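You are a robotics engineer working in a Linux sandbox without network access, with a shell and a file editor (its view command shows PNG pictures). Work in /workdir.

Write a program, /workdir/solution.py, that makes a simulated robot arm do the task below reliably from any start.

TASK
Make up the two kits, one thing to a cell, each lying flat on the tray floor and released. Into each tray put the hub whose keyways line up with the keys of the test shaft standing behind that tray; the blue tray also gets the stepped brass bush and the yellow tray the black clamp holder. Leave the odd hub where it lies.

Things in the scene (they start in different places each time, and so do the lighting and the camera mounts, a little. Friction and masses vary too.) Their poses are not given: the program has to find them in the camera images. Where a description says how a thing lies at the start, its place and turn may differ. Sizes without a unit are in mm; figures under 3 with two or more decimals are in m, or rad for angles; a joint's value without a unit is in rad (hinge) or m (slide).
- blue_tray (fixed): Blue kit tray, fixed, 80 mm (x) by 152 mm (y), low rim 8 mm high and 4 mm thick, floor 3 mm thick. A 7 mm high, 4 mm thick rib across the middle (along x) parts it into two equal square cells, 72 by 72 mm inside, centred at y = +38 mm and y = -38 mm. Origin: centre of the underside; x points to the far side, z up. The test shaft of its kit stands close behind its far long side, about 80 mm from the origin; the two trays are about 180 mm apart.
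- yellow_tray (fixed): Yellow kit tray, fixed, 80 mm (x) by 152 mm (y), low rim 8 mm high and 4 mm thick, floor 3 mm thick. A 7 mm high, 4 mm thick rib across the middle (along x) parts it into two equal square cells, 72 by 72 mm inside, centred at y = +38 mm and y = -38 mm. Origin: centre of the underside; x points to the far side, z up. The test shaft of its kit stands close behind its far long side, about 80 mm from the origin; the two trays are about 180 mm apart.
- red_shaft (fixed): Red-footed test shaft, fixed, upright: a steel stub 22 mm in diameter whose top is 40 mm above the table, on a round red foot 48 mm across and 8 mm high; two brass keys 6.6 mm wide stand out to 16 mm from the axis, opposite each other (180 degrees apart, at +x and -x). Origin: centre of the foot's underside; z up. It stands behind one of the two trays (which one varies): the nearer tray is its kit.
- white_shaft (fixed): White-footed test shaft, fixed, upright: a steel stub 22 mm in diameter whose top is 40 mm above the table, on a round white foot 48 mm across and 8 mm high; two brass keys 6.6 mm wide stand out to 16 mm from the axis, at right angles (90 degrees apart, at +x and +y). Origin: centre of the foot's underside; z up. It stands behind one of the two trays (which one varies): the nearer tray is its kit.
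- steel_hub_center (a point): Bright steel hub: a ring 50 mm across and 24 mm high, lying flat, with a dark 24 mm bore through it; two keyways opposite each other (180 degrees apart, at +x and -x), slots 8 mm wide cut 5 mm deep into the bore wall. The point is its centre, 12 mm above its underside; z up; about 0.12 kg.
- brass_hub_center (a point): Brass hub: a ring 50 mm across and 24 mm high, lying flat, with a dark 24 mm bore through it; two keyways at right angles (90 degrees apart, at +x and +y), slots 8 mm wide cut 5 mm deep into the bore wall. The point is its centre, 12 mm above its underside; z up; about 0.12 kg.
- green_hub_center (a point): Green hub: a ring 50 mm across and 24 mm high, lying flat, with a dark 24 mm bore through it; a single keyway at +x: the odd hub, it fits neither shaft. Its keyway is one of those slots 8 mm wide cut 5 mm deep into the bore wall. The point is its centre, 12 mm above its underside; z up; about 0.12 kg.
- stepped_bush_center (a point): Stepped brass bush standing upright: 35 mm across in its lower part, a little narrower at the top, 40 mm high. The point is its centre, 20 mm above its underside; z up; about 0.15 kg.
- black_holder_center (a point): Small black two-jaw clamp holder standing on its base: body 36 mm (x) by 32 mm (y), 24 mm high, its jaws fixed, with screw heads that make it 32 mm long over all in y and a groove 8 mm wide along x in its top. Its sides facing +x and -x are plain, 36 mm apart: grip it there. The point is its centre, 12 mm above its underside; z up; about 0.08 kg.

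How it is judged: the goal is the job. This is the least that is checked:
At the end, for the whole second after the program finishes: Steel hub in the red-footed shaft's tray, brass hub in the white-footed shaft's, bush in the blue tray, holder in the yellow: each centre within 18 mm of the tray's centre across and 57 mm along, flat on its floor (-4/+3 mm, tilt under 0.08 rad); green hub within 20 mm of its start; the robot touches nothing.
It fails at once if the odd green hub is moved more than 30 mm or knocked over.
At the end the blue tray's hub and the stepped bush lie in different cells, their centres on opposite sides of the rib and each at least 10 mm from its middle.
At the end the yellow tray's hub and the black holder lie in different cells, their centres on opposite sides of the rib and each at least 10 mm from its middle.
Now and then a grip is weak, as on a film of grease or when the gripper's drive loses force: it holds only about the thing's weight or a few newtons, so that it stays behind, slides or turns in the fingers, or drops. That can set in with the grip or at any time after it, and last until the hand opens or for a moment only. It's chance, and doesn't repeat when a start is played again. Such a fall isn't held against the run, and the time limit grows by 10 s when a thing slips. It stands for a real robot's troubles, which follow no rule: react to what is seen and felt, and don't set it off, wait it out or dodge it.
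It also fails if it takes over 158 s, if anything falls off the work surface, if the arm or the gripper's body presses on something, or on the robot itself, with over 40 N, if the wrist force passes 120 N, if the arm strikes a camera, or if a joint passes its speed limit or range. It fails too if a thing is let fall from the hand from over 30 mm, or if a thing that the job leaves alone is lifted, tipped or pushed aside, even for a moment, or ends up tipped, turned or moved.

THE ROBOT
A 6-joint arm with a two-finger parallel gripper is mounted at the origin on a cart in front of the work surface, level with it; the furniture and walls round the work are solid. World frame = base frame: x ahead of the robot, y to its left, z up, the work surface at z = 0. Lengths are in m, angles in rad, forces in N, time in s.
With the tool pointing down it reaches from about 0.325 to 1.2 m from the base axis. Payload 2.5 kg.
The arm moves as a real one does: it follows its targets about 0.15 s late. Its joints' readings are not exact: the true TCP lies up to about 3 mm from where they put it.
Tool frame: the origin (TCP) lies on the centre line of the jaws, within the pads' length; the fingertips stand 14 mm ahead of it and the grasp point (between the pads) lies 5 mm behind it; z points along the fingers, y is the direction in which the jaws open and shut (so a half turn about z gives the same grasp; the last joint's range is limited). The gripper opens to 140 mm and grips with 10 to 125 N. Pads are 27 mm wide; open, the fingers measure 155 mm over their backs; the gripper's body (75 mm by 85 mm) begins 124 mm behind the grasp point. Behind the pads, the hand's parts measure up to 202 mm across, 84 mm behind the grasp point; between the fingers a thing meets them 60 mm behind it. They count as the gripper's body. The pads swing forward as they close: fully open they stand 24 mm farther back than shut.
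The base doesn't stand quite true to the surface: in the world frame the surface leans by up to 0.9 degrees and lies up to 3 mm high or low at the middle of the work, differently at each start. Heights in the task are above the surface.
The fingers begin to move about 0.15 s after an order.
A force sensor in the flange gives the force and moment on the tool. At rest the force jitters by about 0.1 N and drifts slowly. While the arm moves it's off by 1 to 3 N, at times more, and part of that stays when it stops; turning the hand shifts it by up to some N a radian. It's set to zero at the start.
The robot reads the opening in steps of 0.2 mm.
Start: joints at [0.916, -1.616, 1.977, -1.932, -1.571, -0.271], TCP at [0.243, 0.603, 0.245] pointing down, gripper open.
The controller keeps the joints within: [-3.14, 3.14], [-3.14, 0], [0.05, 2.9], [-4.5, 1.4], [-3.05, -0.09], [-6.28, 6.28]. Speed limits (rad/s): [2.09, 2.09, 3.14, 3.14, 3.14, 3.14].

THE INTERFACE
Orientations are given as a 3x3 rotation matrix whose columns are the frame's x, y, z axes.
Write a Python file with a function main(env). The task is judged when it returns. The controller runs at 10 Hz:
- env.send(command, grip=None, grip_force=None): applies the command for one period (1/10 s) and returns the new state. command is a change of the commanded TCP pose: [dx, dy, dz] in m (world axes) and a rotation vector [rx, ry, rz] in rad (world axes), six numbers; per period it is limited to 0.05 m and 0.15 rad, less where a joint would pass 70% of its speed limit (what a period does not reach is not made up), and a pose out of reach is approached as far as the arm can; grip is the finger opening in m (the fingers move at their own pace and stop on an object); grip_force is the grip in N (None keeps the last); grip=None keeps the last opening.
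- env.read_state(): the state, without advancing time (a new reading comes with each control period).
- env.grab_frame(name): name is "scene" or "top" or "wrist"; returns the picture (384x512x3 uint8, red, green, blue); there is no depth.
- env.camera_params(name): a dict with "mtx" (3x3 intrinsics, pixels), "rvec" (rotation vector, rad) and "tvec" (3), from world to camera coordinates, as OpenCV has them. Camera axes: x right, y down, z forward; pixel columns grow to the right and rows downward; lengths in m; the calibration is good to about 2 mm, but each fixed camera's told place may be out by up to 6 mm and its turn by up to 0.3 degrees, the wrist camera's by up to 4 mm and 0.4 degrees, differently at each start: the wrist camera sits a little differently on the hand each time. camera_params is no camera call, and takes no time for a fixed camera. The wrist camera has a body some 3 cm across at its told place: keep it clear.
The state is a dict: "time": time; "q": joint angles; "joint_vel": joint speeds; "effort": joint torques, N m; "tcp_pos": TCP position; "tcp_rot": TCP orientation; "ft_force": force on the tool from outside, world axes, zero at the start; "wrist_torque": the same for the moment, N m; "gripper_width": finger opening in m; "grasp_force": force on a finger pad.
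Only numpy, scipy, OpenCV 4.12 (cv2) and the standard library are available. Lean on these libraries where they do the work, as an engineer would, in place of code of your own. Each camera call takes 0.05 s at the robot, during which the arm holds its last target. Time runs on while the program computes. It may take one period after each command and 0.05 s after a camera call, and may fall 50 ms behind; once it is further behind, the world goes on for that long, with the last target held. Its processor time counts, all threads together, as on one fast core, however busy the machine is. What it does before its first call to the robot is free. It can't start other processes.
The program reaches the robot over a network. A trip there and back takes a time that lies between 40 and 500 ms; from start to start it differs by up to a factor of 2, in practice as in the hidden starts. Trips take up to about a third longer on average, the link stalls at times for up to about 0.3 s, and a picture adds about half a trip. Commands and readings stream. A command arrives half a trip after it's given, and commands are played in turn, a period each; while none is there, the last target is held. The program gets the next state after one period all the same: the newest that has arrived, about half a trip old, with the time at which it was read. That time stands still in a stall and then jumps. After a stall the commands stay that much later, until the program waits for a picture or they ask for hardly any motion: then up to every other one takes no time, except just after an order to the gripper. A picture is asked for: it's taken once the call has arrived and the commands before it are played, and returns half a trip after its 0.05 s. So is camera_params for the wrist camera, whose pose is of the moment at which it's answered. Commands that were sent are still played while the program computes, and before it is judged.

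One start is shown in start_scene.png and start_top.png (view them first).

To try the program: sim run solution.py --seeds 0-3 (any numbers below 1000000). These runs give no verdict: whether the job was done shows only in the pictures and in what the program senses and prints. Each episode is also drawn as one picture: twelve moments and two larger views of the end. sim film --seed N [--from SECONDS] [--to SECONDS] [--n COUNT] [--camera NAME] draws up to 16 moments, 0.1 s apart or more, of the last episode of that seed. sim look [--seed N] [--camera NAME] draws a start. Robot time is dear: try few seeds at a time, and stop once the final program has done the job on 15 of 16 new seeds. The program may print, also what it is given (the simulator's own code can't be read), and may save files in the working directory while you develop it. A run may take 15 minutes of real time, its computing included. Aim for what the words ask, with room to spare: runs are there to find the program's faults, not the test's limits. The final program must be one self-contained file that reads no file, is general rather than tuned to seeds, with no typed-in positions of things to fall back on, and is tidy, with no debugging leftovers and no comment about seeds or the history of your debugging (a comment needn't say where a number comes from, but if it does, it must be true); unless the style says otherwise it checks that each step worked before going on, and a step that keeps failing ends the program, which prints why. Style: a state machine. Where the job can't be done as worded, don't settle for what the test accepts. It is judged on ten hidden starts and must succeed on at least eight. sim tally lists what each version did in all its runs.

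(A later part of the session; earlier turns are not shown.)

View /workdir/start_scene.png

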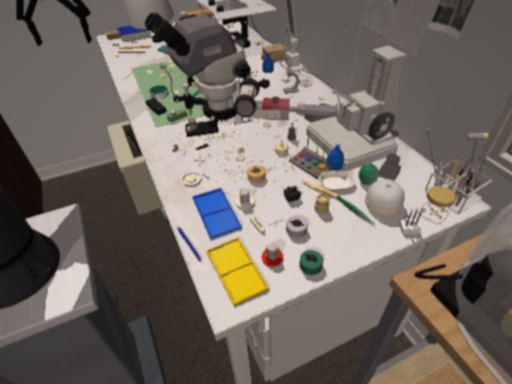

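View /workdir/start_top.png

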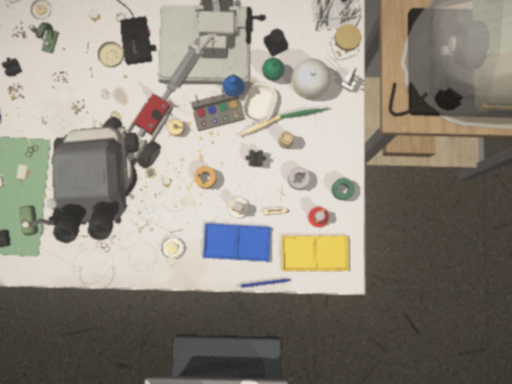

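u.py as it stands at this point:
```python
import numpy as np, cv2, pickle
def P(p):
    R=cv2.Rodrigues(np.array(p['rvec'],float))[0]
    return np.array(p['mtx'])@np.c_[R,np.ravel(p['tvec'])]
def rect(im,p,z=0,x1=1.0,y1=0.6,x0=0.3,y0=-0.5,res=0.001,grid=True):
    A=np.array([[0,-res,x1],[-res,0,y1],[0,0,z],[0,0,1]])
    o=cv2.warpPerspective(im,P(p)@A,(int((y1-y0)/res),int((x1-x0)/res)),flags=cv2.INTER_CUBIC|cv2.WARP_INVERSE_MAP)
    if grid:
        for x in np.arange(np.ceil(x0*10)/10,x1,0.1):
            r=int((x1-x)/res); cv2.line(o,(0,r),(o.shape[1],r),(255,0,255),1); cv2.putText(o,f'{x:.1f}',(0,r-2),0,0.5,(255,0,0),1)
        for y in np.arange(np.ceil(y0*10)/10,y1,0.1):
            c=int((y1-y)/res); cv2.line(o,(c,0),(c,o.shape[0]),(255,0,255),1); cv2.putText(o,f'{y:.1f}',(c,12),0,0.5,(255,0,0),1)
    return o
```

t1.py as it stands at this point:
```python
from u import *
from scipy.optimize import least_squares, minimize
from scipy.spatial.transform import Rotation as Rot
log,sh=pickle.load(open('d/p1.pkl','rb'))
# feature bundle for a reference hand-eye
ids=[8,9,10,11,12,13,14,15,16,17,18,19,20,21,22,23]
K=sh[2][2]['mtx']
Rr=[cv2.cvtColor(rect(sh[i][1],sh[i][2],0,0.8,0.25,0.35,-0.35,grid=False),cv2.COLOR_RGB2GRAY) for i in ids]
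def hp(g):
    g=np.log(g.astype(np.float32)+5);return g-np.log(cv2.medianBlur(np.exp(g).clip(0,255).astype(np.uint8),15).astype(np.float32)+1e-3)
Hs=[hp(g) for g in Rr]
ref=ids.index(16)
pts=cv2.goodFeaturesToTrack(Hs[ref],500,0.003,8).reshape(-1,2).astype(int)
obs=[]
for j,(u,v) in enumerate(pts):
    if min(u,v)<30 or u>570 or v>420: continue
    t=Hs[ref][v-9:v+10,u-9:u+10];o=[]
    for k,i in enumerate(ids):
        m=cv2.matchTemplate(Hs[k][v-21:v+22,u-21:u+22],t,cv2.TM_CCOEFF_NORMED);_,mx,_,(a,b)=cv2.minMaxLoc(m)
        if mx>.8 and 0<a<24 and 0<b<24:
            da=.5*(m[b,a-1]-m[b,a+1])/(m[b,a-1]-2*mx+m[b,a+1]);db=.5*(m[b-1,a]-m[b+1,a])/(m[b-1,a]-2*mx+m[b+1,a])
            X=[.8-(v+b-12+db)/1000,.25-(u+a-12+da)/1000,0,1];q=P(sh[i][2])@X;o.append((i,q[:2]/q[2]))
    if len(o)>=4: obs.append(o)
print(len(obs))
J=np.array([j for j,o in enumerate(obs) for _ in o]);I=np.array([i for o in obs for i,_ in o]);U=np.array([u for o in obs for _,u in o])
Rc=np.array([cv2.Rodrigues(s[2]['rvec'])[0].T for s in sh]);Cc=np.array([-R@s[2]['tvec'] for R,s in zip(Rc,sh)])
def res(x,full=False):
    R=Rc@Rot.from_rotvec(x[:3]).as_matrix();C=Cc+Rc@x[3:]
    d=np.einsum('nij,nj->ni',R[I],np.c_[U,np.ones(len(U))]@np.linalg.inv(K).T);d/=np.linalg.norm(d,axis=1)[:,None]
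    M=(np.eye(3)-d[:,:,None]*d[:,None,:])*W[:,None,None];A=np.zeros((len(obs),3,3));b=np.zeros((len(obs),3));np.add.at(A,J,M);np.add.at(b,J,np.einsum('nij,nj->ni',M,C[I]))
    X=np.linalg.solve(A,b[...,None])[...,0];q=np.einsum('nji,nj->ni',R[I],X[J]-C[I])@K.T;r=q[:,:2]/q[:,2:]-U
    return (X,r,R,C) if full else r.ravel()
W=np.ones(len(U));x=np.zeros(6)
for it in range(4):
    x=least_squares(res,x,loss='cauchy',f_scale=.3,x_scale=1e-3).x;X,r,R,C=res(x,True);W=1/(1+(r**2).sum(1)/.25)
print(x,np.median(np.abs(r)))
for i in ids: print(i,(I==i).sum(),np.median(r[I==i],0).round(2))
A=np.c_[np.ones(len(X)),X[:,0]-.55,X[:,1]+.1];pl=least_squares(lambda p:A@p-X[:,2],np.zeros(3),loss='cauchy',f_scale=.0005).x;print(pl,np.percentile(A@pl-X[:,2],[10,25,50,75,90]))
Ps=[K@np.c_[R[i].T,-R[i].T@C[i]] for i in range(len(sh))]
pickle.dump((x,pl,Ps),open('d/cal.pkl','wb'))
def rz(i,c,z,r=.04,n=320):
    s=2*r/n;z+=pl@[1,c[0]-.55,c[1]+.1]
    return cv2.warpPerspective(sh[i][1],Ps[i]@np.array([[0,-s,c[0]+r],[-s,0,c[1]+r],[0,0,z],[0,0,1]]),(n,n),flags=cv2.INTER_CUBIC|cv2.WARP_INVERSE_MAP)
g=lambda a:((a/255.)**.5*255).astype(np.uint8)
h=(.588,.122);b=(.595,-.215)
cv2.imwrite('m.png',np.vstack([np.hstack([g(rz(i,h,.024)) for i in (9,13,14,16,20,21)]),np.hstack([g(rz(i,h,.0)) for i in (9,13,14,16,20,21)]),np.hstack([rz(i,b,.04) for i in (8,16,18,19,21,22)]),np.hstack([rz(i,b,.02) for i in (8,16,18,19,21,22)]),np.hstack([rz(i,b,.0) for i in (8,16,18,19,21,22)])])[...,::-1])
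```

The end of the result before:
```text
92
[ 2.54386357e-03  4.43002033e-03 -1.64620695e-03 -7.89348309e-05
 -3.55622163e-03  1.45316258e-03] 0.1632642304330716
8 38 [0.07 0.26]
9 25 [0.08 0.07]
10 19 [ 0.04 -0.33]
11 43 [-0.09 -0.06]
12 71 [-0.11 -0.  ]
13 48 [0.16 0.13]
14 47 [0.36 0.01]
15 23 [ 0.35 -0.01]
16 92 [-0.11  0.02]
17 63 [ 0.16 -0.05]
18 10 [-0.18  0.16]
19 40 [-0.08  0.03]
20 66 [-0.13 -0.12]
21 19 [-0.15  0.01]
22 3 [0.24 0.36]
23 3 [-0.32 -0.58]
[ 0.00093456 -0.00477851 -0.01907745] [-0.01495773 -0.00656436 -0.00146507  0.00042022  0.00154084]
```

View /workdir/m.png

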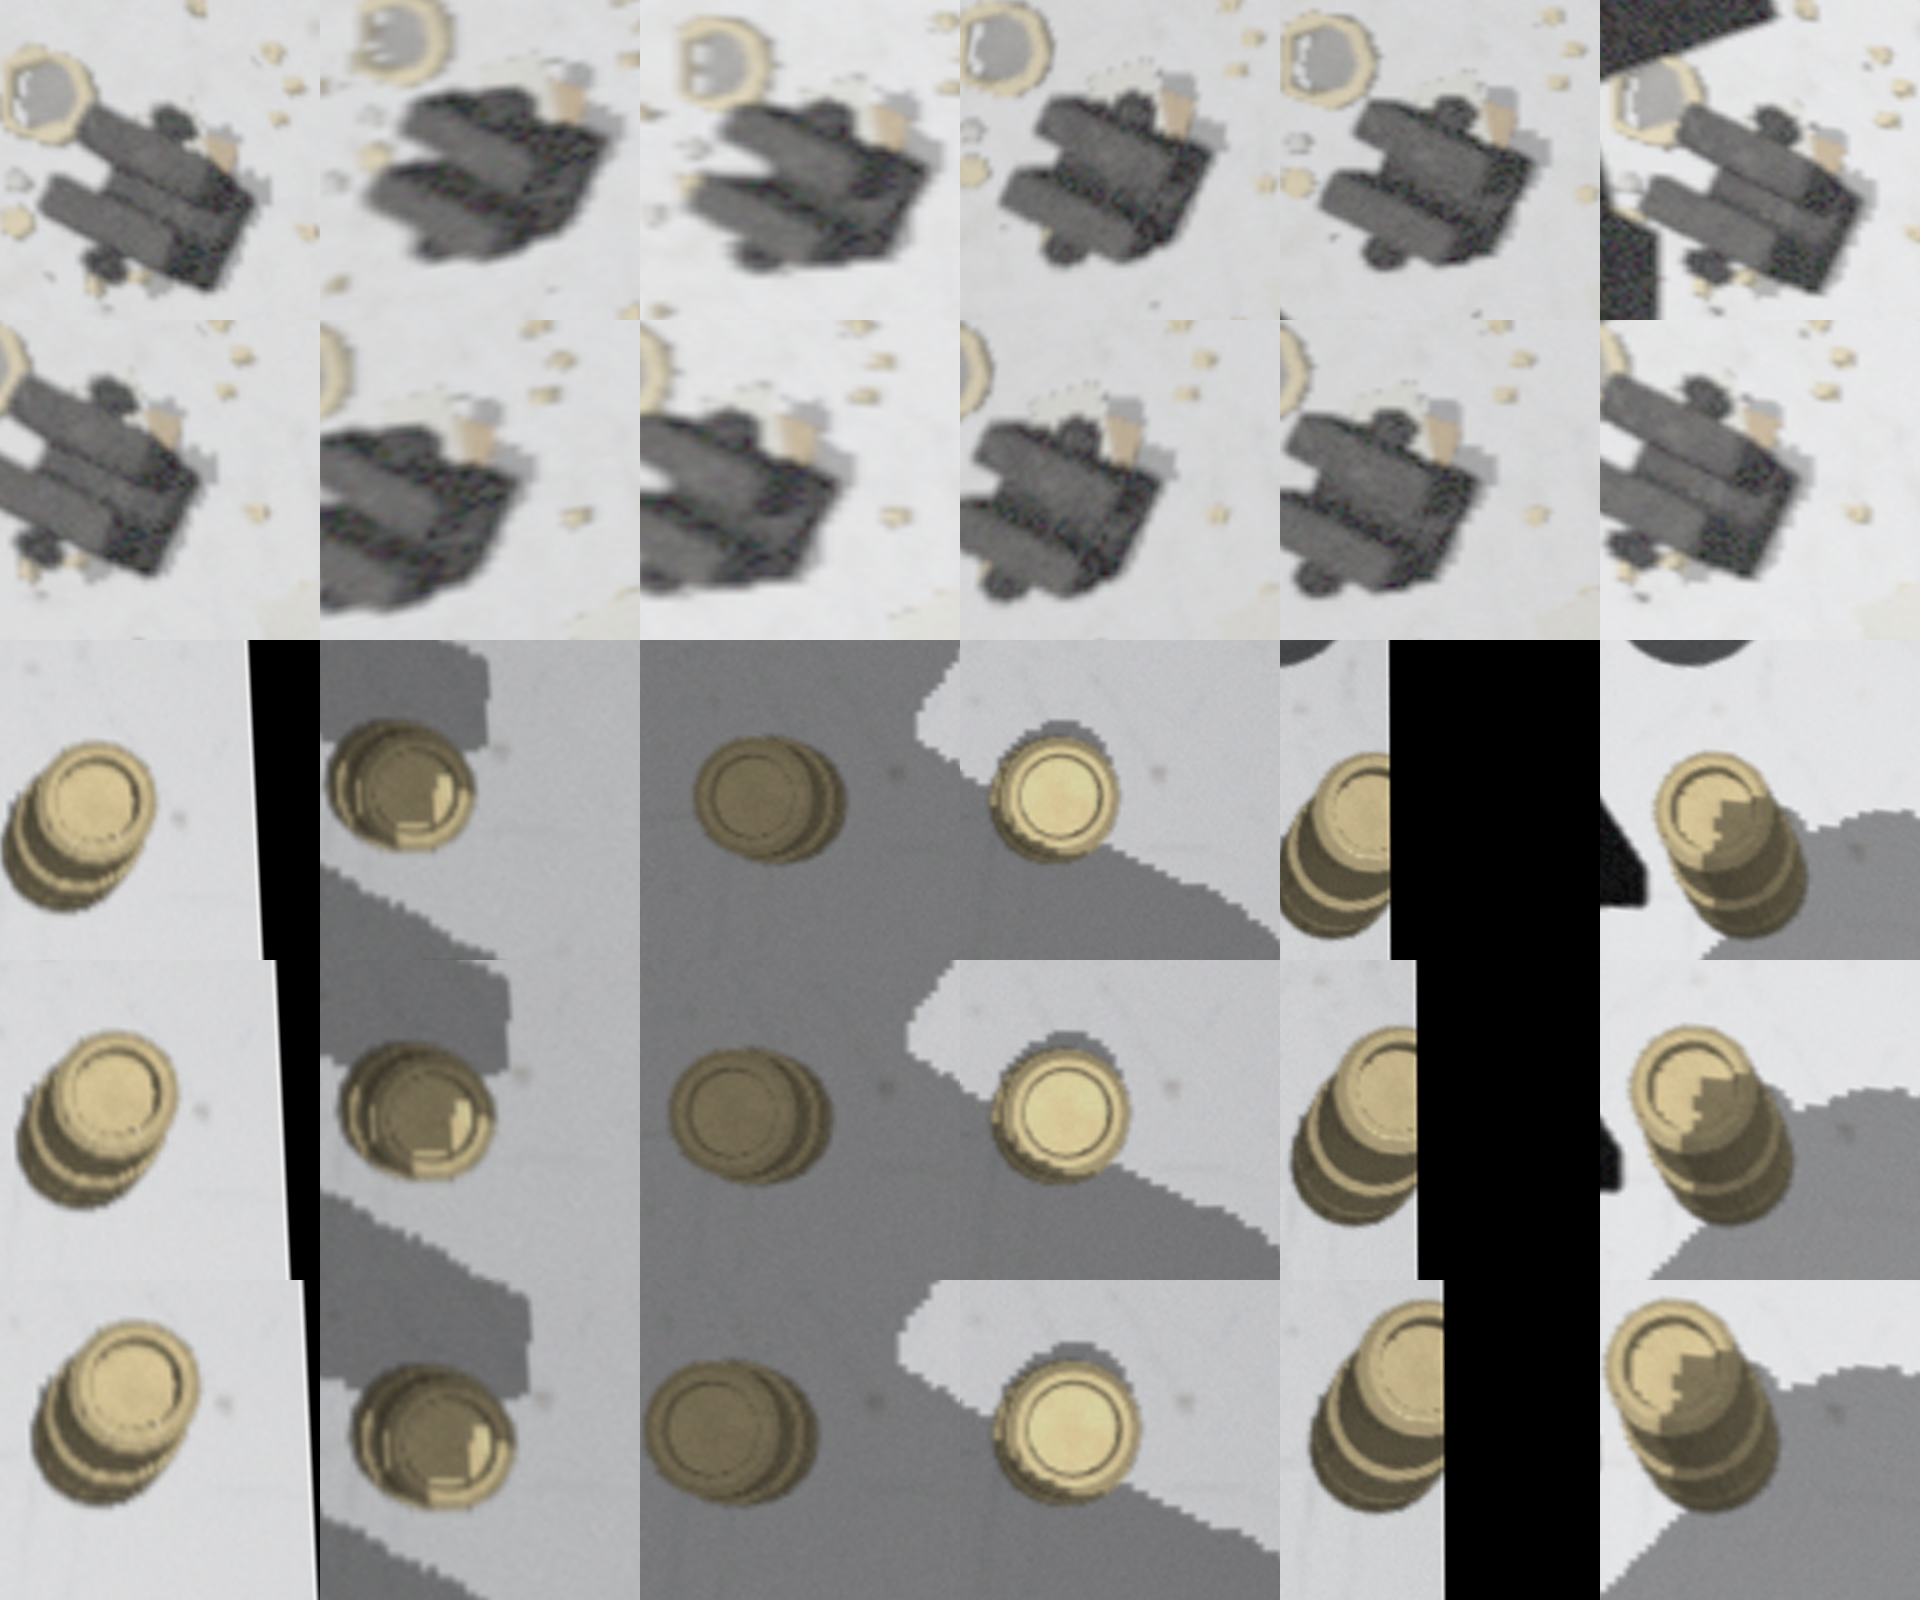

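```bash
cd /workdir; cat > t2.py <<'E'
from u import *
from scipy.optimize import minimize
log,sh=pickle.load(open('d/p1.pkl','rb'));x,pl,Ps=pickle.load(open('d/cal.pkl','rb'))
def box(x,y0,y1,z0,z1): return np.array([[a,b,c] for a in(-x,x) for b in(y0,y1) for c in(z0,z1)])
t=np.linspace(0,2*np.pi,24,endpoint=False)
def holder(p):
    by,bz,jy,g,sy,sz,sr,hx=p
    o=[box(hx,-by,by,0,bz)]
    for s in(1,-1): o+=[box(hx,s*g,s*jy,bz,24),np.array([[sr*np.cos(a),s*y,sz+sr*np.sin(a)] for a in t for y in(jy,sy)])]
    return o
def bush(p):
    r0,h0,r1=p
    return [np.array([[r*np.cos(a),r*np.sin(a),z] for a in t for z in zz]) for r,zz in((r0,(0,h0)),(r1,(h0,40)))]
def run(model,p0,c,ids,maskf,name):
    S=6;r=36;D=[]
    for i in ids:
        u=Ps[i]@[c[0],c[1],.014,1];u=np.round(u[:2]/u[2]).astype(int)
        im=cv2.getRectSubPix(sh[i][1],(2*r+1,2*r+1),(float(u[0]),float(u[1])));big=cv2.resize(im,None,fx=S,fy=S,interpolation=cv2.INTER_CUBIC)
        D.append((i,u,maskf(big.astype(float)),big))
    def rend(q,i,u):
        m=np.zeros(((2*r+1)*S,)*2,np.uint8);cs,sn=np.cos(q[3]/20),np.sin(q[3]/20)
        for pc in model(q[4:]):
            X=(pc@np.array([[cs,sn,0],[-sn,cs,0],[0,0,1]])+q[:3])/1000;v=np.c_[X,np.ones(len(X))]@Ps[i].T;v=(v[:,:2]/v[:,2:]-u+r+.5)*S-.5
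            cv2.fillConvexPoly(m,cv2.convexHull((v*16).astype(np.int32)),1,shift=4)
        return m
    f=lambda q:sum((rend(q,i,u)!=m).sum() for i,u,m,_ in D)
    q=np.r_[c[0]*1000,c[1]*1000,0,c[2]*20,p0]
    for k in range(3): q=minimize(f,q,method='Nelder-Mead',options=dict(initial_simplex=np.vstack([q,q+2*np.eye(len(q))]),maxfev=900)).x
    print(name,q.round(1),f(q));o=[]
    for i,u,m,big in D:
        cv2.drawContours(big,cv2.findContours(rend(q,i,u),0,1)[0],-1,(255,0,0),1);o.append(big[60:-60,60:-60])
    return np.hstack(o)
a=run(holder,[15,10,14,4,22,17,4,18],(.586,.125,1.1),(9,13,14,16,20,8),lambda b:b.max(2)<85,'holder')
b=run(bush,[17.5,20,15],(.597,-.205,0),(8,16,17,18,19,22),lambda b:(b[...,0]-b[...,2])/b[...,0]>.17,'bush')
cv2.imwrite('m.png',np.vstack([a,b])[...,::-1])
E
python3 t2.py
```

View /workdir/m.png

```text
holder [582.6 132.1  -4.4  22.3  13.8   9.   15.    5.1  22.7  17.    4.3  16. ] 11448
bush [ 596.6 -201.    -2.9    1.3   16.9   20.6   14.3] 8462
```

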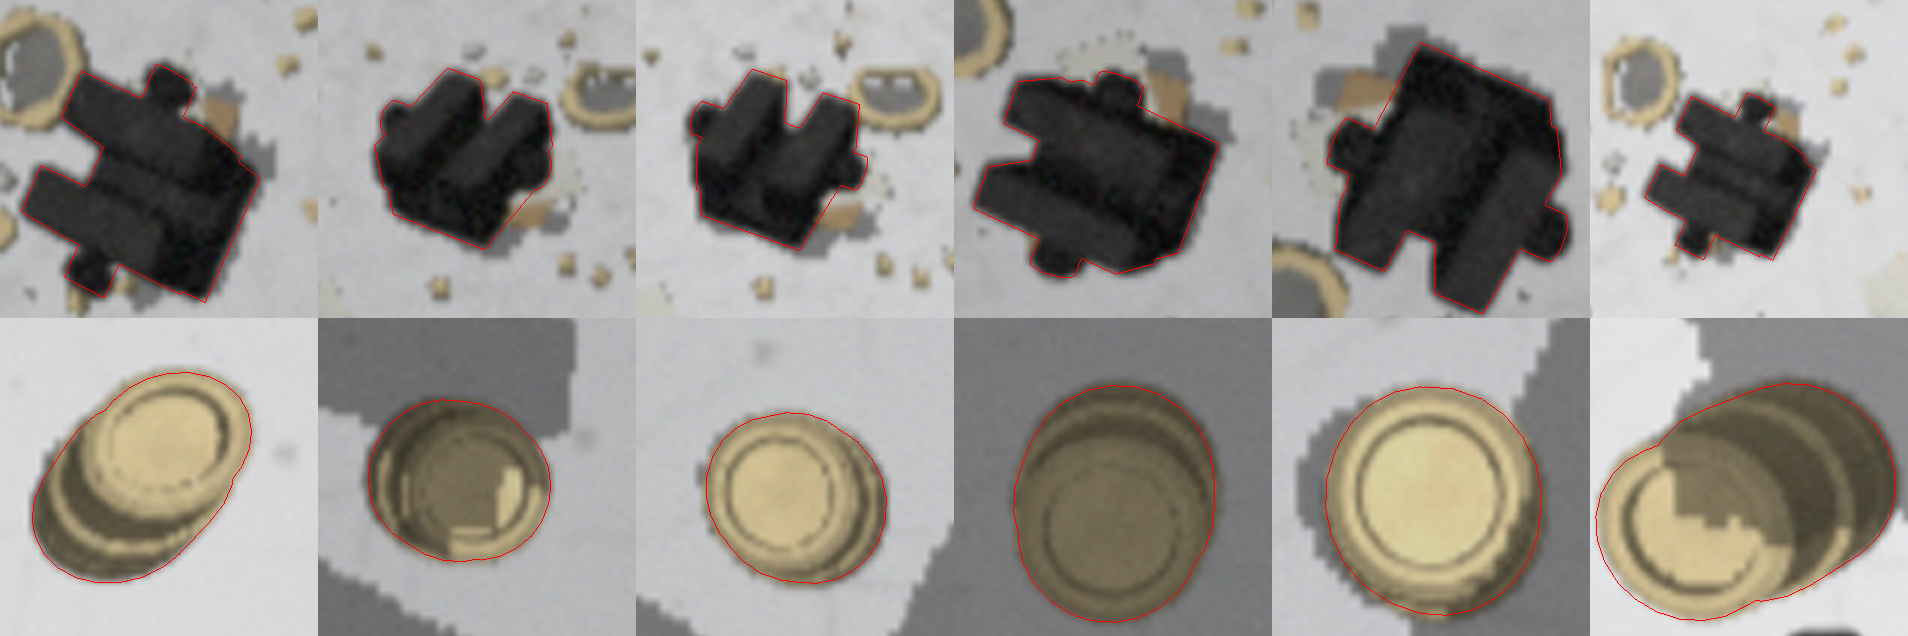

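```bash
cd /workdir; cat > solution.py <<'E'
"""Make up the two kits: a hub and a second part into each tray, one to a cell.

The wrist camera does the measuring. Models of the things are fitted to the edges in
several pictures, together with the camera's mounting error and the lean of the bench.
Grasps and moves are checked against the things and the fixed equipment on the bench.
A state machine picks, carries and places each part, and checks every step.

A hand pose is [x, y, z, yaw, pitch, roll]: yaw about the vertical, pitch about the jaw
axis, roll the slope of the jaw axis. With no pitch and no roll the tool points down.
"""
from dataclasses import dataclass, replace
from itertools import product

import cv2
import numpy as np
from scipy.ndimage import maximum_filter
from scipy.optimize import least_squares
from scipy.sparse.csgraph import dijkstra
from scipy.spatial.transform import Rotation

# ---------------------------------------------------------------------------- work cell

WORK_LOW, WORK_HIGH = np.array([0.36, -0.34]), np.array([0.77, 0.19])  # area searched
WORK_MIDDLE = (WORK_LOW + WORK_HIGH) / 2

# Boxes (low corner, high corner) round the fixed equipment, with some room to spare.
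KEEP_OUT = np.array([
    [[0.425, 0.145, 0.290], [0.520, 0.300, 0.405]],  # microscope: eyepieces
    [[0.470, 0.140, 0.235], [0.660, 0.300, 0.370]],  # head
    [[0.520, 0.150, 0.095], [0.700, 0.300, 0.240]],  # objective
    [[0.590, 0.108, 0.115], [0.660, 0.200, 0.190]],  # focus knob
    [[0.650, 0.110, 0.080], [0.710, 0.200, 0.190]],  # boom
    [[0.700, 0.090, 0.080], [0.770, 0.190, 0.170]],
    [[0.760, 0.020, 0.080], [0.880, 0.130, 0.145]],
    [[0.695, 0.085, -0.01], [0.745, 0.135, 0.045]],  # spool
    [[0.720, -0.05, -0.01], [0.800, 0.080, 0.025]],  # tool stand
    [[0.705, -0.09, -0.01], [0.760, -0.035, 0.008]],  # brush
    [[0.735, -0.13, -0.01], [0.800, -0.05, 0.020]],  # brush and dish
    [[0.750, -0.25, -0.01], [0.800, -0.13, 0.010]],
    [[0.775, -0.33, -0.01], [1.100, 0.160, 0.085]],  # bottles and tools at the back
    [[0.840, -0.08, -0.01], [1.100, 0.160, 0.330]],  # boom stand
])
ROUTE_LOW, ROUTE_HIGH = np.array([0.41, -0.295]), np.array([0.72, 0.08])  # turning points

WAY_IN = np.array([[0.27, 0.50, 0.47, 0.7, 0, 0], [0.42, 0.10, 0.47, 0.0, 0, 0]])
SURVEY_POSES = np.array([
    [0.56, -0.01, 0.24, 0.0, 0.0, 0.0],
    [0.58, -0.15, 0.20, -1.57, -0.25, 0.0],
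    [0.60, -0.08, 0.20, -3.14, -0.10, 0.0],
])

TRAY_FLOOR, CELL_OFFSET, CELL_HALF, SHAFT_OFFSET = 0.003, 0.037, 0.035, 0.080

GRIP_FORCE = 25.0  # low enough that a part meeting the floor early slides in the pads
PAD_HALF_WIDTH = 0.0135
JAW_SPARE = 0.022  # opening beyond the part's width
HOVER = 0.075  # distance of the final approach
CARRY_LOW, CARRY_HIGH = 0.024, 0.060  # underside of a carried part above the bench
RELEASE_GAP = 0.001
MIN_CLEARANCE, GOOD_CLEARANCE = 0.002, 0.015
MAX_TRIES = 5


class StepFailed(Exception):
    """A step did not work; the message says why."""


# ------------------------------------------------------------------------------- shapes

def circle(radius, z, count=32):
    angle = np.linspace(0, 2 * np.pi, count, endpoint=False)
    return np.c_[radius * np.cos(angle), radius * np.sin(angle), np.full(count, z)] / 1000


def cylinder(radius, z0, z1):
    return np.vstack([circle(radius, z0), circle(radius, z1)])


def box(xs, ys, zs):
    return np.array(list(product(xs, ys, zs))) / 1000


@dataclass(frozen=True, eq=False)
class Shape:
    """A model about its centre. The builders above take mm; the fields are in m."""
    solids: tuple  # convex pieces, as point sets
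    rings: tuple  # circular edges on the end faces
    height: float
    radius: float  # of the upright cylinder that others must keep out of
    grip_width: float = 0.0
    tip_height: float = 0.0  # of the fingertips above the underside, when gripped


HUB = Shape((cylinder(25, -12, 12),),
            (circle(24.5, 12), circle(12, 12), circle(24.5, -12), circle(12, -12)),
            0.024, 0.025, 0.050, 0.009)
BUSH = Shape((cylinder(17.5, -20, 1), cylinder(15, 1, 20)),
             (circle(14.7, 20), circle(10.5, 20)), 0.040, 0.0175, 0.030, 0.024)
HOLDER = Shape((box((-18, 18), (-15, 15), (-12, -2)),
                box((-17, 17), (4, 16), (-2, 12)), box((-17, 17), (-16, -4), (-2, 12)),
                cylinder(5, -23.5, 23.5)[::2][:, [0, 2, 1]] * [1, 1, 1] + [0, 0, 0.005]),
               (), 0.024, 0.024, 0.036, 0.009)
HOLDER = replace(HOLDER, solids=HOLDER.solids[:3] + tuple(
    cylinder(5, 16 * side, 23.5 * side)[::2][:, [0, 2, 1]] + [0, 0, 0.005] for side in (-1, 1)))
SHAFT = Shape((cylinder(24, -20, -12), cylinder(11, -12, 20)), (circle(11, 20),), 0.040, 0.017)
TRAY = Shape((box((-40, 40), (-76, 76), (-4, 4)),), (), 0.008, 0.0)

SHAPES = {"steel hub": HUB, "brass hub": HUB, "green hub": HUB, "bush": BUSH, "holder": HOLDER,
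          "red shaft": SHAFT, "white shaft": SHAFT, "blue tray": TRAY, "yellow tray": TRAY}
TRAYS = ("blue tray", "yellow tray")


@dataclass(eq=False)
class Thing:
    name: str
    centre: np.ndarray
    rot: np.ndarray

    @property
    def shape(self):
        return SHAPES[self.name]

    @property
    def tilt(self):
        return np.arccos(np.clip(self.rot[2, 2], -1, 1))

    @property
    def depth(self):
        """How far its lowest point lies below its centre."""
        return -min((solid @ self.rot[2]).min() for solid in self.shape.solids)


def yaw_matrix(yaw):
    return Rotation.from_euler("z", yaw).as_matrix()


def heading(vector):
    return np.arctan2(vector[1], vector[0])


# ------------------------------------------------------------------------------- vision

class Calibration:
    """The wrist camera's pose on the hand and the plane of the bench.

    error holds the camera's turn (3) and shift (3) from its told pose, then the bench's
    height in the middle of the work and its two slopes.
    """
    SPREAD = np.array([0.004] * 3 + [0.0025] * 3 + [0.004, 0.012, 0.012])

    def __init__(self, params, state):
        world_from_camera = cv2.Rodrigues(np.asarray(params["rvec"], float))[0].T
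        place = -world_from_camera @ np.ravel(params["tvec"])
        self.intrinsics = np.asarray(params["mtx"], float)
        self.told_rot = state["tcp_rot"].T @ world_from_camera
        self.told_pos = state["tcp_rot"].T @ (place - state["tcp_pos"])
        self.error = np.zeros(9)

    def mount(self, error=None):
        error = self.error if error is None else error
        return self.told_rot @ cv2.Rodrigues(error[:3])[0], self.told_pos + error[3:6]

    def bench(self, point, error=None):
        error = self.error if error is None else error
        return error[6] + (np.asarray(point)[..., :2] - WORK_MIDDLE) @ error[7:9]

    def resting(self, name, xy, rot=np.eye(3), lift=0.0):
        thing = Thing(name, np.r_[xy[:2], 0.0], rot)
        thing.centre[2] = self.bench(xy) + thing.depth + lift
        return thing


def edge_directions(features, blur):
    """Per pixel: cos and sin of twice the gradient's direction, fading where it is weak."""
    gx = cv2.Scharr(features, -1, 1, 0, scale=1 / 32)
    gy = cv2.Scharr(features, -1, 0, 1, scale=1 / 32)
    total = np.ones((1, 3), np.float32)
    xx, yy, xy = (cv2.GaussianBlur(cv2.transform(product_, total), None, blur)
                  for product_ in (gx * gx, gy * gy, gx * gy))
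    return np.dstack([xx - yy, 2 * xy]) / (xx + yy + 0.012 ** 2)[..., None]


class View:
    """A wrist picture, the hand's pose when it was taken, and maps made from it."""
    # Brightness counts for less than colour, which shadows leave alone.
    FEATURE_MIX = np.float32([[0.15, 0.15, 0.15], [0.5, -0.5, 0], [0.3, 0.3, -0.6]])
    MAP_STEP = 0.0015

    def __init__(self, image, state, calibration):
        self.calibration = calibration
        self.tcp_pos, self.tcp_rot = state["tcp_pos"], state["tcp_rot"]
        sample = image[::4, ::4].reshape(-1, 3)
        paleness = sample.min(axis=1)
        low, high = np.percentile(paleness, [80, 96])
        white = sample[(paleness >= low) & (paleness <= high)].mean(axis=0)
        self.rgb = image.astype(np.float32) / white.astype(np.float32)
        self.features = cv2.transform(np.log(self.rgb + 0.15), self.FEATURE_MIX)
        self.edges = edge_directions(self.features, 0.8)
        self.free = self._clear_of_fingers()
        self._colours = {}

    def _clear_of_fingers(self):
        red, green, blue = cv2.split(self.rgb)
        dark = (np.maximum(np.maximum(red, green), blue) < 0.25).astype(np.uint8)
        dark[:int(0.53 * len(dark))] = 0
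        labels = cv2.connectedComponents(dark)[1]
        fingers = np.isin(labels, labels[-1][labels[-1] > 0]).astype(np.uint8)
        free = 1 - cv2.dilate(fingers, np.ones((7, 7), np.uint8))
        free[:3], free[-3:], free[:, :3], free[:, -3:] = 0, 0, 0, 0
        return free.astype(np.float32)

    def colour(self, name):
        """1 where a pixel has a colour that the named thing may have."""
        if name not in self._colours:
            hue, sat, val = cv2.split(cv2.cvtColor(self.rgb, cv2.COLOR_RGB2HSV))
            rule = {
                "steel hub": lambda: (sat < 0.22) & (val > 0.25),
                "brass hub": lambda: (hue > 20) & (hue < 72) & (sat > 0.3) & (val > 0.2),
                "green hub": lambda: (hue > 110) & (hue < 185) & (sat > 0.2),
                "bush": lambda: (hue > 22) & (hue < 75) & (sat > 0.14) & (sat < 0.62) & (val > 0.18),
                "holder": lambda: (val < 0.4) & (sat * val < 0.09),
                "red shaft": lambda: ((hue < 15) | (hue > 340)) & (sat > 0.4) & (val > 0.2),
                "white shaft": lambda: sat < 0.22,
                "blue tray": lambda: (hue > 195) & (hue < 250) & (sat > 0.3),
                "yellow tray": lambda: (hue > 35) & (hue < 80) & (sat > 0.3) & (val > 0.25),
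            }[name]
            self._colours[name] = rule().astype(np.float32)
        return self._colours[name]

    def projection(self):
        """The 3x4 camera matrix and the camera's place."""
        rot, pos = self.calibration.mount()
        rot, pos = self.tcp_rot @ rot, self.tcp_pos + self.tcp_rot @ pos
        return self.calibration.intrinsics @ np.c_[rot.T, -rot.T @ pos], pos

    def from_above(self, picture, height):
        """Resample a map onto the work area at a height: column is x, row is y."""
        step, (slope_x, slope_y) = self.MAP_STEP, self.calibration.error[7:9]
        plane = np.array([[step, 0, WORK_LOW[0]], [0, step, WORK_LOW[1]],
                          [step * slope_x, step * slope_y, self.calibration.bench(WORK_LOW) + height],
                          [0, 0, 1]])
        size = tuple(int(n) for n in (WORK_HIGH - WORK_LOW) / step)
        return cv2.warpPerspective(picture, self.projection()[0] @ plane, size,
                                   flags=cv2.INTER_LINEAR | cv2.WARP_INVERSE_MAP)


def project(matrix, points):
    homogeneous = points @ matrix[:, :3].T + matrix[:, 3]
    return homogeneous[..., :2] / homogeneous[..., 2:]


def sample(picture, pixels):
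    """Interpolate a picture at a 2D array of pixel positions."""
    return cv2.remap(picture, pixels.astype(np.float32), None, cv2.INTER_LINEAR)


def outline(view, thing):
    """Points along the thing's visible edges: in space, in the picture, outward normals."""
    matrix, eye = view.projection()
    solids = thing.shape.solids
    rings = [ring for ring in thing.shape.rings
             if np.sign(ring[0, 2]) * thing.rot[:, 2] @ (eye - thing.centre) > 0.3 * np.linalg.norm(eye - thing.centre)]
    hulls, traces = [], []
    for piece in (*solids, *rings):
        points = thing.centre + piece @ thing.rot.T
        pixels = project(matrix, points)
        order = cv2.convexHull(pixels.astype(np.float32), returnPoints=False).ravel()
        order = np.r_[order, order[0]]
        points, pixels = points[order], pixels[order]
        sides = np.diff(pixels, axis=0)
        lengths = np.linalg.norm(sides, axis=1)
        normals = sides[:, ::-1] * [1, -1] / lengths[:, None]
        ends = np.cumsum(lengths)
        along = np.arange(0.5, ends[-1], max(2.0, ends[-1] / 90))
        side = np.searchsorted(ends, along)
        share = ((ends[side] - along) / lengths[side])[:, None]
        spots = points[side] * share + points[side + 1] * (1 - share)
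        hulls.append((normals, (normals * pixels[:-1]).sum(axis=1)))
        traces.append(np.c_[spots, project(matrix, spots), normals[side]])
    for own, other in product(range(len(solids)), repeat=2):
        if own != other:
            normals, reach = hulls[other]
            probe = traces[own][:, 3:5] + 0.7 * traces[own][:, 5:]
            traces[own] = traces[own][(probe @ normals.T > reach).any(axis=1)]
    trace = np.vstack(traces)
    return trace[:, :3], trace[:, 3:5], trace[:, 5:]


def support(views, thing, shifts=np.zeros((1, 2))):
    """How well the pictures bear out the thing's edges, up to 1, for each shift in x and y."""
    total, seen, count = 0.0, 0.0, 0
    for view in views:
        _, pixels, normals = outline(view, thing)
        matrix = view.projection()[0]
        moves = project(matrix, thing.centre + np.pad(shifts, ((0, 0), (0, 1)))) - project(matrix, thing.centre)
        pixels = pixels + moves[:, None]
        wanted = np.c_[normals[:, 0] ** 2 - normals[:, 1] ** 2, 2 * normals[:, 0] * normals[:, 1]]
        free = sample(view.free, pixels)
        total += (np.einsum("spk,pk->sp", sample(view.edges, pixels), wanted) * free).sum(axis=1)
        seen += free.sum(axis=1)
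        count += len(normals)
    return total / np.maximum(seen, 0.6 * count / np.sqrt(len(views)))


def measure_edges(view, thing, reach):
    """Model edge points, their normals, and the pixels where the picture shows those edges."""
    points, pixels, normals = outline(view, thing)
    steps = np.arange(-reach - 1, reach + 1.01, 0.5)
    lines = pixels[:, None] + normals[:, None] * steps[:, None]
    profile = sample(view.features, lines)
    strength = np.linalg.norm(profile[:, 2:] - profile[:, :-2], axis=2)
    peak = 1 + (strength * np.exp(-(steps[1:-1] / reach) ** 2))[:, 1:-1].argmax(axis=1)
    before, at, after = (strength[np.arange(len(peak)), peak + k] for k in (-1, 0, 1))
    offset = steps[1:-1][peak] + np.clip(0.25 * (after - before) / np.maximum(2 * at - before - after, 1e-6), -0.5, 0.5)
    good = (at > 0.025) & (sample(view.free, lines).min(axis=1) > 0.5)
    return points[good], normals[good], (pixels + normals * offset[:, None])[good]


def fit(views, things, reaches=(3, 2), calibrate=False, loose=False):
    """Move the things, and with calibrate the calibration too, onto the edges in the views.

    Things keep their tilt and their height above the bench unless loose is set.
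    """
    calibration = views[0].calibration
    spread = np.array([0.02, 0.02, 0.008, 0.2, 0.2, 0.2] if loose else [0.02, 0.02, 1, 1, 1, 0.2])
    free = np.arange(6) if loose else np.array([0, 1, 5])
    for reach in reaches:
        batches = [(index, view, *measure_edges(view, thing, reach))
                   for (index, thing), view in product(enumerate(things), views)]
        batches = [batch for batch in batches if len(batch[2]) >= 12]
        if not batches:
            return
        sizes = [len(batch[2]) for batch in batches]
        owner = np.repeat([batch[0] for batch in batches], sizes)
        tcp_pos = np.repeat([batch[1].tcp_pos for batch in batches], sizes, axis=0)
        tcp_rot = np.repeat([batch[1].tcp_rot for batch in batches], sizes, axis=0)
        points, normals, pixels = (np.vstack([batch[k] for batch in batches]) for k in (2, 3, 4))
        centres = np.array([thing.centre for thing in things])
        arms = points - centres[owner]
        before = calibration.error

        def unpack(x):
            error = x[:9] * calibration.SPREAD if calibrate else before
            moves = np.zeros((len(things), 6))
            moves[:, free] = x[9 * calibrate:].reshape(len(things), -1) * spread[free]
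            moves[:, 2] += calibration.bench(centres + moves[:, :3], error) - calibration.bench(centres, before)
            moves[:, 3:5] += (error - before)[[8, 7]] * [1, -1]
            return error, moves

        def residuals(x):
            error, moves = unpack(x)
            world = points + moves[owner, :3] + np.cross(moves[owner, 3:], arms)
            rot, pos = calibration.mount(error)
            rays = (np.einsum("nji,nj->ni", tcp_rot, world - tcp_pos) - pos) @ rot @ calibration.intrinsics.T
            miss = ((rays[:, :2] / rays[:, 2:] - pixels) * normals).sum(axis=1)
            return np.r_[np.sign(miss) * np.sqrt(np.log1p((miss / (0.2 * reach)) ** 2)) * 0.3, x]

        start = np.r_[before / calibration.SPREAD if calibrate else [], np.zeros(len(things) * len(free))]
        error, moves = unpack(least_squares(residuals, start, method="lm", ftol=1e-4).x)
        calibration.error = error
        for thing, move in zip(things, moves):
            thing.centre = thing.centre + move[:3]
            thing.rot = Rotation.from_rotvec(move[3:]).as_matrix() @ thing.rot


def fuse(views, height, evidence):
    """The mean of evidence(view), a map from above, over the views that show each place."""
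    weights = [view.from_above(view.free, height) for view in views]
    return sum(evidence(view) * w for view, w in zip(views, weights)) / np.maximum(sum(weights), 0.9)


def colour_map(views, name, height):
    return fuse(views, height, lambda view: view.from_above(view.colour(name), height))


def map_point(column_row):
    return WORK_LOW + View.MAP_STEP * np.asarray(column_row, float)


def find_tray(views, name):
    mask = (colour_map(views, name, TRAY.height / 2) > 0.5).astype(np.uint8)
    mask = cv2.morphologyEx(mask, cv2.MORPH_CLOSE, np.ones((3, 3), np.uint8))
    mask = cv2.morphologyEx(mask, cv2.MORPH_OPEN, np.ones((13, 13), np.uint8))
    for contour in cv2.findContours(mask, cv2.RETR_EXTERNAL, cv2.CHAIN_APPROX_SIMPLE)[0]:
        middle, size, angle = cv2.minAreaRect(contour)
        if np.allclose(np.sort(size) * View.MAP_STEP, [0.080, 0.152], atol=0.018):
            yaw = (np.radians(angle + 90 * (size[0] > size[1])) + np.pi / 2) % np.pi - np.pi / 2
            return views[0].calibration.resting(name, map_point(middle), yaw_matrix(yaw))
    raise StepFailed(f"the {name} is not to be seen")


def best_pose(views, name, xy, rotations, span):
    """The best supported pose within span of xy among the rotations, and its support."""
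    steps = np.arange(-span, span + 1e-6, 0.0015)
    shifts = np.array(list(product(steps, steps)))
    calibration = views[0].calibration
    scores = np.array([support(views, calibration.resting(name, xy, rot), shifts) for rot in rotations])
    turn, shift = np.unravel_index(scores.argmax(), scores.shape)
    return calibration.resting(name, xy + shifts[shift], rotations[turn]), scores.max()


def find_shafts(views, trays):
    """The two shafts, and for each the name of the tray it stands behind."""
    red = colour_map(views, "red shaft", 0.008)
    places = map_point(np.dstack(np.meshgrid(np.arange(red.shape[1]), np.arange(red.shape[0]))))
    behind = [tray.centre[:2] + SHAFT_OFFSET * tray.rot[:2, 0] for tray in trays]
    redness = [red[np.linalg.norm(places - xy, axis=2) < 0.035].mean() for xy in behind]
    if max(redness) < max(0.08, 4 * min(redness)):
        raise StepFailed("it is unclear which shaft has the red foot")
    names = ("red shaft", "white shaft") if redness[0] > redness[1] else ("white shaft", "red shaft")
    shafts = [best_pose(views, name, xy, [np.eye(3)], 0.024)[0] for name, xy in zip(names, behind)]
    return shafts, {name: tray.name for name, tray in zip(names, trays)}


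def likely_places(views, name, others, count):
    """Peaks of the evidence for a part, from its colour and the circles of its top face."""
    shape, step = SHAPES[name], View.MAP_STEP
    dx, dy = np.meshgrid(*[np.arange(-19, 20) * step] * 2)
    radius, angle = np.hypot(dx, dy), np.arctan2(dy, dx)
    circles = [ring[0, 0] for ring in shape.rings if ring[0, 2] > 0]
    face = (radius > 0.015) & (radius < 0.023) if shape is HUB else radius < 0.015
    height = shape.height if shape is HUB else shape.height / 2
    evidence = cv2.filter2D(colour_map(views, name, height), -1, face / face.sum())
    if circles:
        bands = [np.exp(-((radius - r) / step) ** 2) for r in circles]
        band = sum(b / b.sum() for b in bands) / len(bands)
        edges = [fuse(views, shape.height, lambda view, k=k: edge_directions(
            view.from_above(view.features, shape.height), 0.6)[..., k]) for k in (0, 1)]
        roundness = (cv2.filter2D(edges[0], -1, band * np.cos(2 * angle))
                     + cv2.filter2D(edges[1], -1, band * np.sin(2 * angle)))
        evidence *= roundness + 0.2
    rows, columns = np.nonzero((evidence == maximum_filter(evidence, 21)) & (evidence > 0.08))
    places = []
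    for k in np.argsort(-evidence[rows, columns]):
        xy = map_point([columns[k], rows[k]])
        taken = [(other.centre[:2], other.shape.radius + 0.005) for other in others if other.shape is not TRAY]
        if all(np.linalg.norm(xy - c) > r for c, r in taken + [(p, 0.015) for p in places]):
            places.append(xy)
        if len(places) == count:
            break
    return places


def upright_rotations(shape):
    return [yaw_matrix(yaw) for yaw in (np.radians(np.arange(0, 180, 7.5)) if shape is HOLDER else [0])]


def find_part(views, name, others):
    found = [best_pose(views, name, xy, upright_rotations(SHAPES[name]), 0.009)
             for xy in likely_places(views, name, others, 3)]
    part, score = max(found, key=lambda pair: pair[1], default=(None, 0))
    if score < 0.35:
        raise StepFailed(f"the {name} is not to be seen")
    return part
E
cat > t3.py <<'E'
import pickle,time,sys,cv2,numpy as np
import solution as S
np.set_printoptions(precision=4,suppress=True,linewidth=160)
def draw(views,things,f=2):
    o=[]
    for v in views:
        im=cv2.resize((v.rgb*200).clip(0,255).astype(np.uint8),None,fx=f,fy=f,interpolation=cv2.INTER_CUBIC)
        for t in things:
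            for u in S.outline(v,t)[1]: cv2.circle(im,tuple(int(round(a)) for a in (u+.5)*f-.5),0,(255,0,255),-1)
        o.append(im[...,::-1])
    return o
def survey(views):
    cal=views[0].calibration
    trays=[S.find_tray(views,n) for n in S.TRAYS]
    S.fit(views,trays,(8,4,2),calibrate=True);print(cal.error)
    sh,kit=S.find_shafts(views,trays);things=trays+sh
    for n in ('green hub','holder','brass hub','bush','steel hub'): things.append(S.find_part(views,n,things))
    S.fit(views,things,(3,2),calibrate=True);print(cal.error,kit)
    for t in things: print(t.name,t.centre,round(S.heading(t.rot[:,0]),3),S.support(views,t),[S.support([v],t).round(2)[0] for v in views])
    return things
if __name__=='__main__':
    log,sh=pickle.load(open('d/p1.pkl','rb'))
    for ids in ([16,17,8],[16,17,8,9,12,13,14,18,19,20,21,22,23],[16,17]):
        t0=time.process_time()
        cal=S.Calibration(sh[2][2],sh[2][3]);views=[S.View(sh[i][1],sh[i][3],cal) for i in ids]
        things=survey(views);print('cpu',time.process_time()-t0)
    cv2.imwrite('m.png',np.hstack(draw(views,things)))
E
python3 t3.py
```

View /workdir/m.png

```text
[ 0.0036  0.0006  0.0032  0.0031  0.0013  0.0015 -0.0045  0.0115  0.0013]
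[ 0.0045  0.0002  0.0037  0.0025  0.0017  0.0032 -0.007   0.0089 -0.0036] {'white shaft': 'blue tray', 'red shaft': 'yellow tray'}
blue tray [ 0.4459 -0.22   -0.0036] 0.026 [0.9498] [np.float64(0.93), np.float64(0.95), np.float64(0.97)]
yellow tray [ 0.4551 -0.0346 -0.0041] -0.06 [0.9454] [np.float64(0.95), np.float64(0.94), np.float64(0.94)]
white shaft [ 0.5224 -0.2176  0.0131] 0.029 [0.6148] [np.float64(0.64), np.float64(0.71), np.float64(0.49)]
red shaft [ 0.5341 -0.0486  0.0126] 0.046 [0.8933] [np.float64(0.88), np.float64(0.89), np.float64(0.91)]
green hub [ 0.6587 -0.0066  0.0056] -0.03 [0.9033] [np.float64(0.92), np.float64(0.89), np.float64(0.9)]
holder [0.5846 0.1329 0.0044] 1.111 [0.6261] [np.float64(0.66), np.float64(0.62), np.float64(0.6)]
brass hub [ 0.6216 -0.0928  0.0055] 0.013 [0.9019] [np.float64(0.9), np.float64(0.89), np.float64(0.91)]
bush [ 0.5963 -0.2015  0.0137] -0.02 [0.8141] [np.float64(0.75), np.float64(0.85), np.float64(0.84)]
steel hub [ 0.6836 -0.185   0.0064] 0.015 [0.7708] [np.float64(0.72), np.float64(0.78), np.float64(0.7)]
cpu 0.7797385330000002
[ 0.0027  0.0037 -0.0015  0.0031  0.0001  0.0011 -0.0012  0.0239 -0.0032]
[ 0.0013  0.0034 -0.0019  0.0035  0.0004  0.0021 -0.0049  0.0063 -0.0028] {'white shaft': 'blue tray', 'red shaft': 'yellow tray'}
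blue tray [ 0.4465 -0.2205 -0.0012] 0.031 [0.9537] [np.float64(0.93), np.float64(0.94), np.float64(0.96), np.float64(0.66), np.float64(0.0), np.float64(0.0), np.float64(0.0), np.float64(0.95), np.float64(0.97), np.float64(0.52), np.float64(0.74), np.float64(0.96), np.float64(0.96)]
yellow tray [ 0.4547 -0.0351 -0.0017] -0.054 [0.9508] [np.float64(0.95), np.float64(0.94), np.float64(0.94), np.float64(0.96), np.float64(0.83), np.float64(0.6), np.float64(0.95), np.float64(0.33), np.float64(0.94), np.float64(0.96), np.float64(0.96), np.float64(0.94), np.float64(0.95)]
white shaft [ 0.5226 -0.2176  0.0152] -0.012 [0.6106] [np.float64(0.64), np.float64(0.71), np.float64(0.49), np.float64(0.21), np.float64(0.0), np.float64(0.0), np.float64(0.0), np.float64(0.56), np.float64(0.72), np.float64(0.0), np.float64(0.38), np.float64(0.56), np.float64(0.51)]
red shaft [ 0.5334 -0.0484  0.0148] -0.004 [0.8135] [np.float64(0.88), np.float64(0.89), np.float64(0.9), np.float64(0.87), np.float64(0.68), np.float64(0.77), np.float64(0.75), np.float64(0.62), np.float64(0.75), np.float64(0.9), np.float64(0.8), np.float64(0.78), np.float64(0.76)]
green hub [ 0.6575 -0.006   0.0075] 0.002 [0.8992] [np.float64(0.92), np.float64(0.89), np.float64(0.9), np.float64(0.16), np.float64(0.89), np.float64(0.89), np.float64(0.82), np.float64(0.43), np.float64(0.9), np.float64(0.88), np.float64(0.9), np.float64(0.0), np.float64(0.0)]
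holder [0.5826 0.1331 0.0066] 1.132 [0.6475] [np.float64(0.67), np.float64(0.62), np.float64(0.6), np.float64(0.64), np.float64(0.62), np.float64(0.7), np.float64(0.62), np.float64(0.0), np.float64(0.0), np.float64(0.69), np.float64(0.66), np.float64(0.0), np.float64(0.0)]
brass hub [ 0.621  -0.0922  0.0075] 0.012 [0.8992] [np.float64(0.9), np.float64(0.89), np.float64(0.91), np.float64(0.64), np.float64(0.0), np.float64(0.89), np.float64(0.44), np.float64(0.89), np.float64(0.89), np.float64(0.9), np.float64(0.88), np.float64(0.6), np.float64(0.0)]
bush [ 0.5964 -0.2009  0.0157] -0.051 [0.8173] [np.float64(0.74), np.float64(0.86), np.float64(0.84), np.float64(0.19), np.float64(0.0), np.float64(0.0), np.float64(0.0), np.float64(0.8), np.float64(0.86), np.float64(0.09), np.float64(0.78), np.float64(0.79), np.float64(0.05)]
steel hub [ 0.6835 -0.184   0.0082] 0.035 [0.7948] [np.float64(0.72), np.float64(0.77), np.float64(0.72), np.float64(0.0), np.float64(0.0), np.float64(0.0), np.float64(0.0), np.float64(0.79), np.float64(0.77), np.float64(0.56), np.float64(0.45), np.float64(0.83), np.float64(0.0)]
cpu 3.5327783969999995
[ 0.003   0.0019  0.0004  0.0038  0.0014 -0.0012 -0.003   0.0139 -0.0019]
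[ 0.0032  0.0018  0.0003  0.0034  0.0013 -0.0014 -0.0036  0.0109 -0.0029] {'white shaft': 'blue tray', 'red shaft': 'yellow tray'}
blue tray [ 0.4456 -0.2208 -0.0005] 0.032 [0.9453] [np.float64(0.94), np.float64(0.95)]
yellow tray [ 0.4541 -0.0345 -0.0009] -0.056 [0.9467] [np.float64(0.95), np.float64(0.95)]
white shaft [ 0.5224 -0.218   0.0163] -0.009 [0.6843] [np.float64(0.65), np.float64(0.72)]
red shaft [ 0.5338 -0.0485  0.016 ] 0.042 [0.8853] [np.float64(0.88), np.float64(0.89)]
green hub [ 0.6587 -0.006   0.0092] -0.023 [0.906] [np.float64(0.92), np.float64(0.89)]
holder [0.5828 0.1342 0.008 ] 1.114 [0.639] [np.float64(0.66), np.float64(0.62)]
brass hub [ 0.6219 -0.0925  0.0091] -0.034 [0.8991] [np.float64(0.9), np.float64(0.9)]
bush [ 0.5967 -0.2017  0.0171] -0.033 [0.8042] [np.float64(0.75), np.float64(0.86)]
steel hub [ 0.6842 -0.1848  0.01  ] 0.042 [0.749] [np.float64(0.72), np.float64(0.78)]
cpu 0.7213594089999997
```

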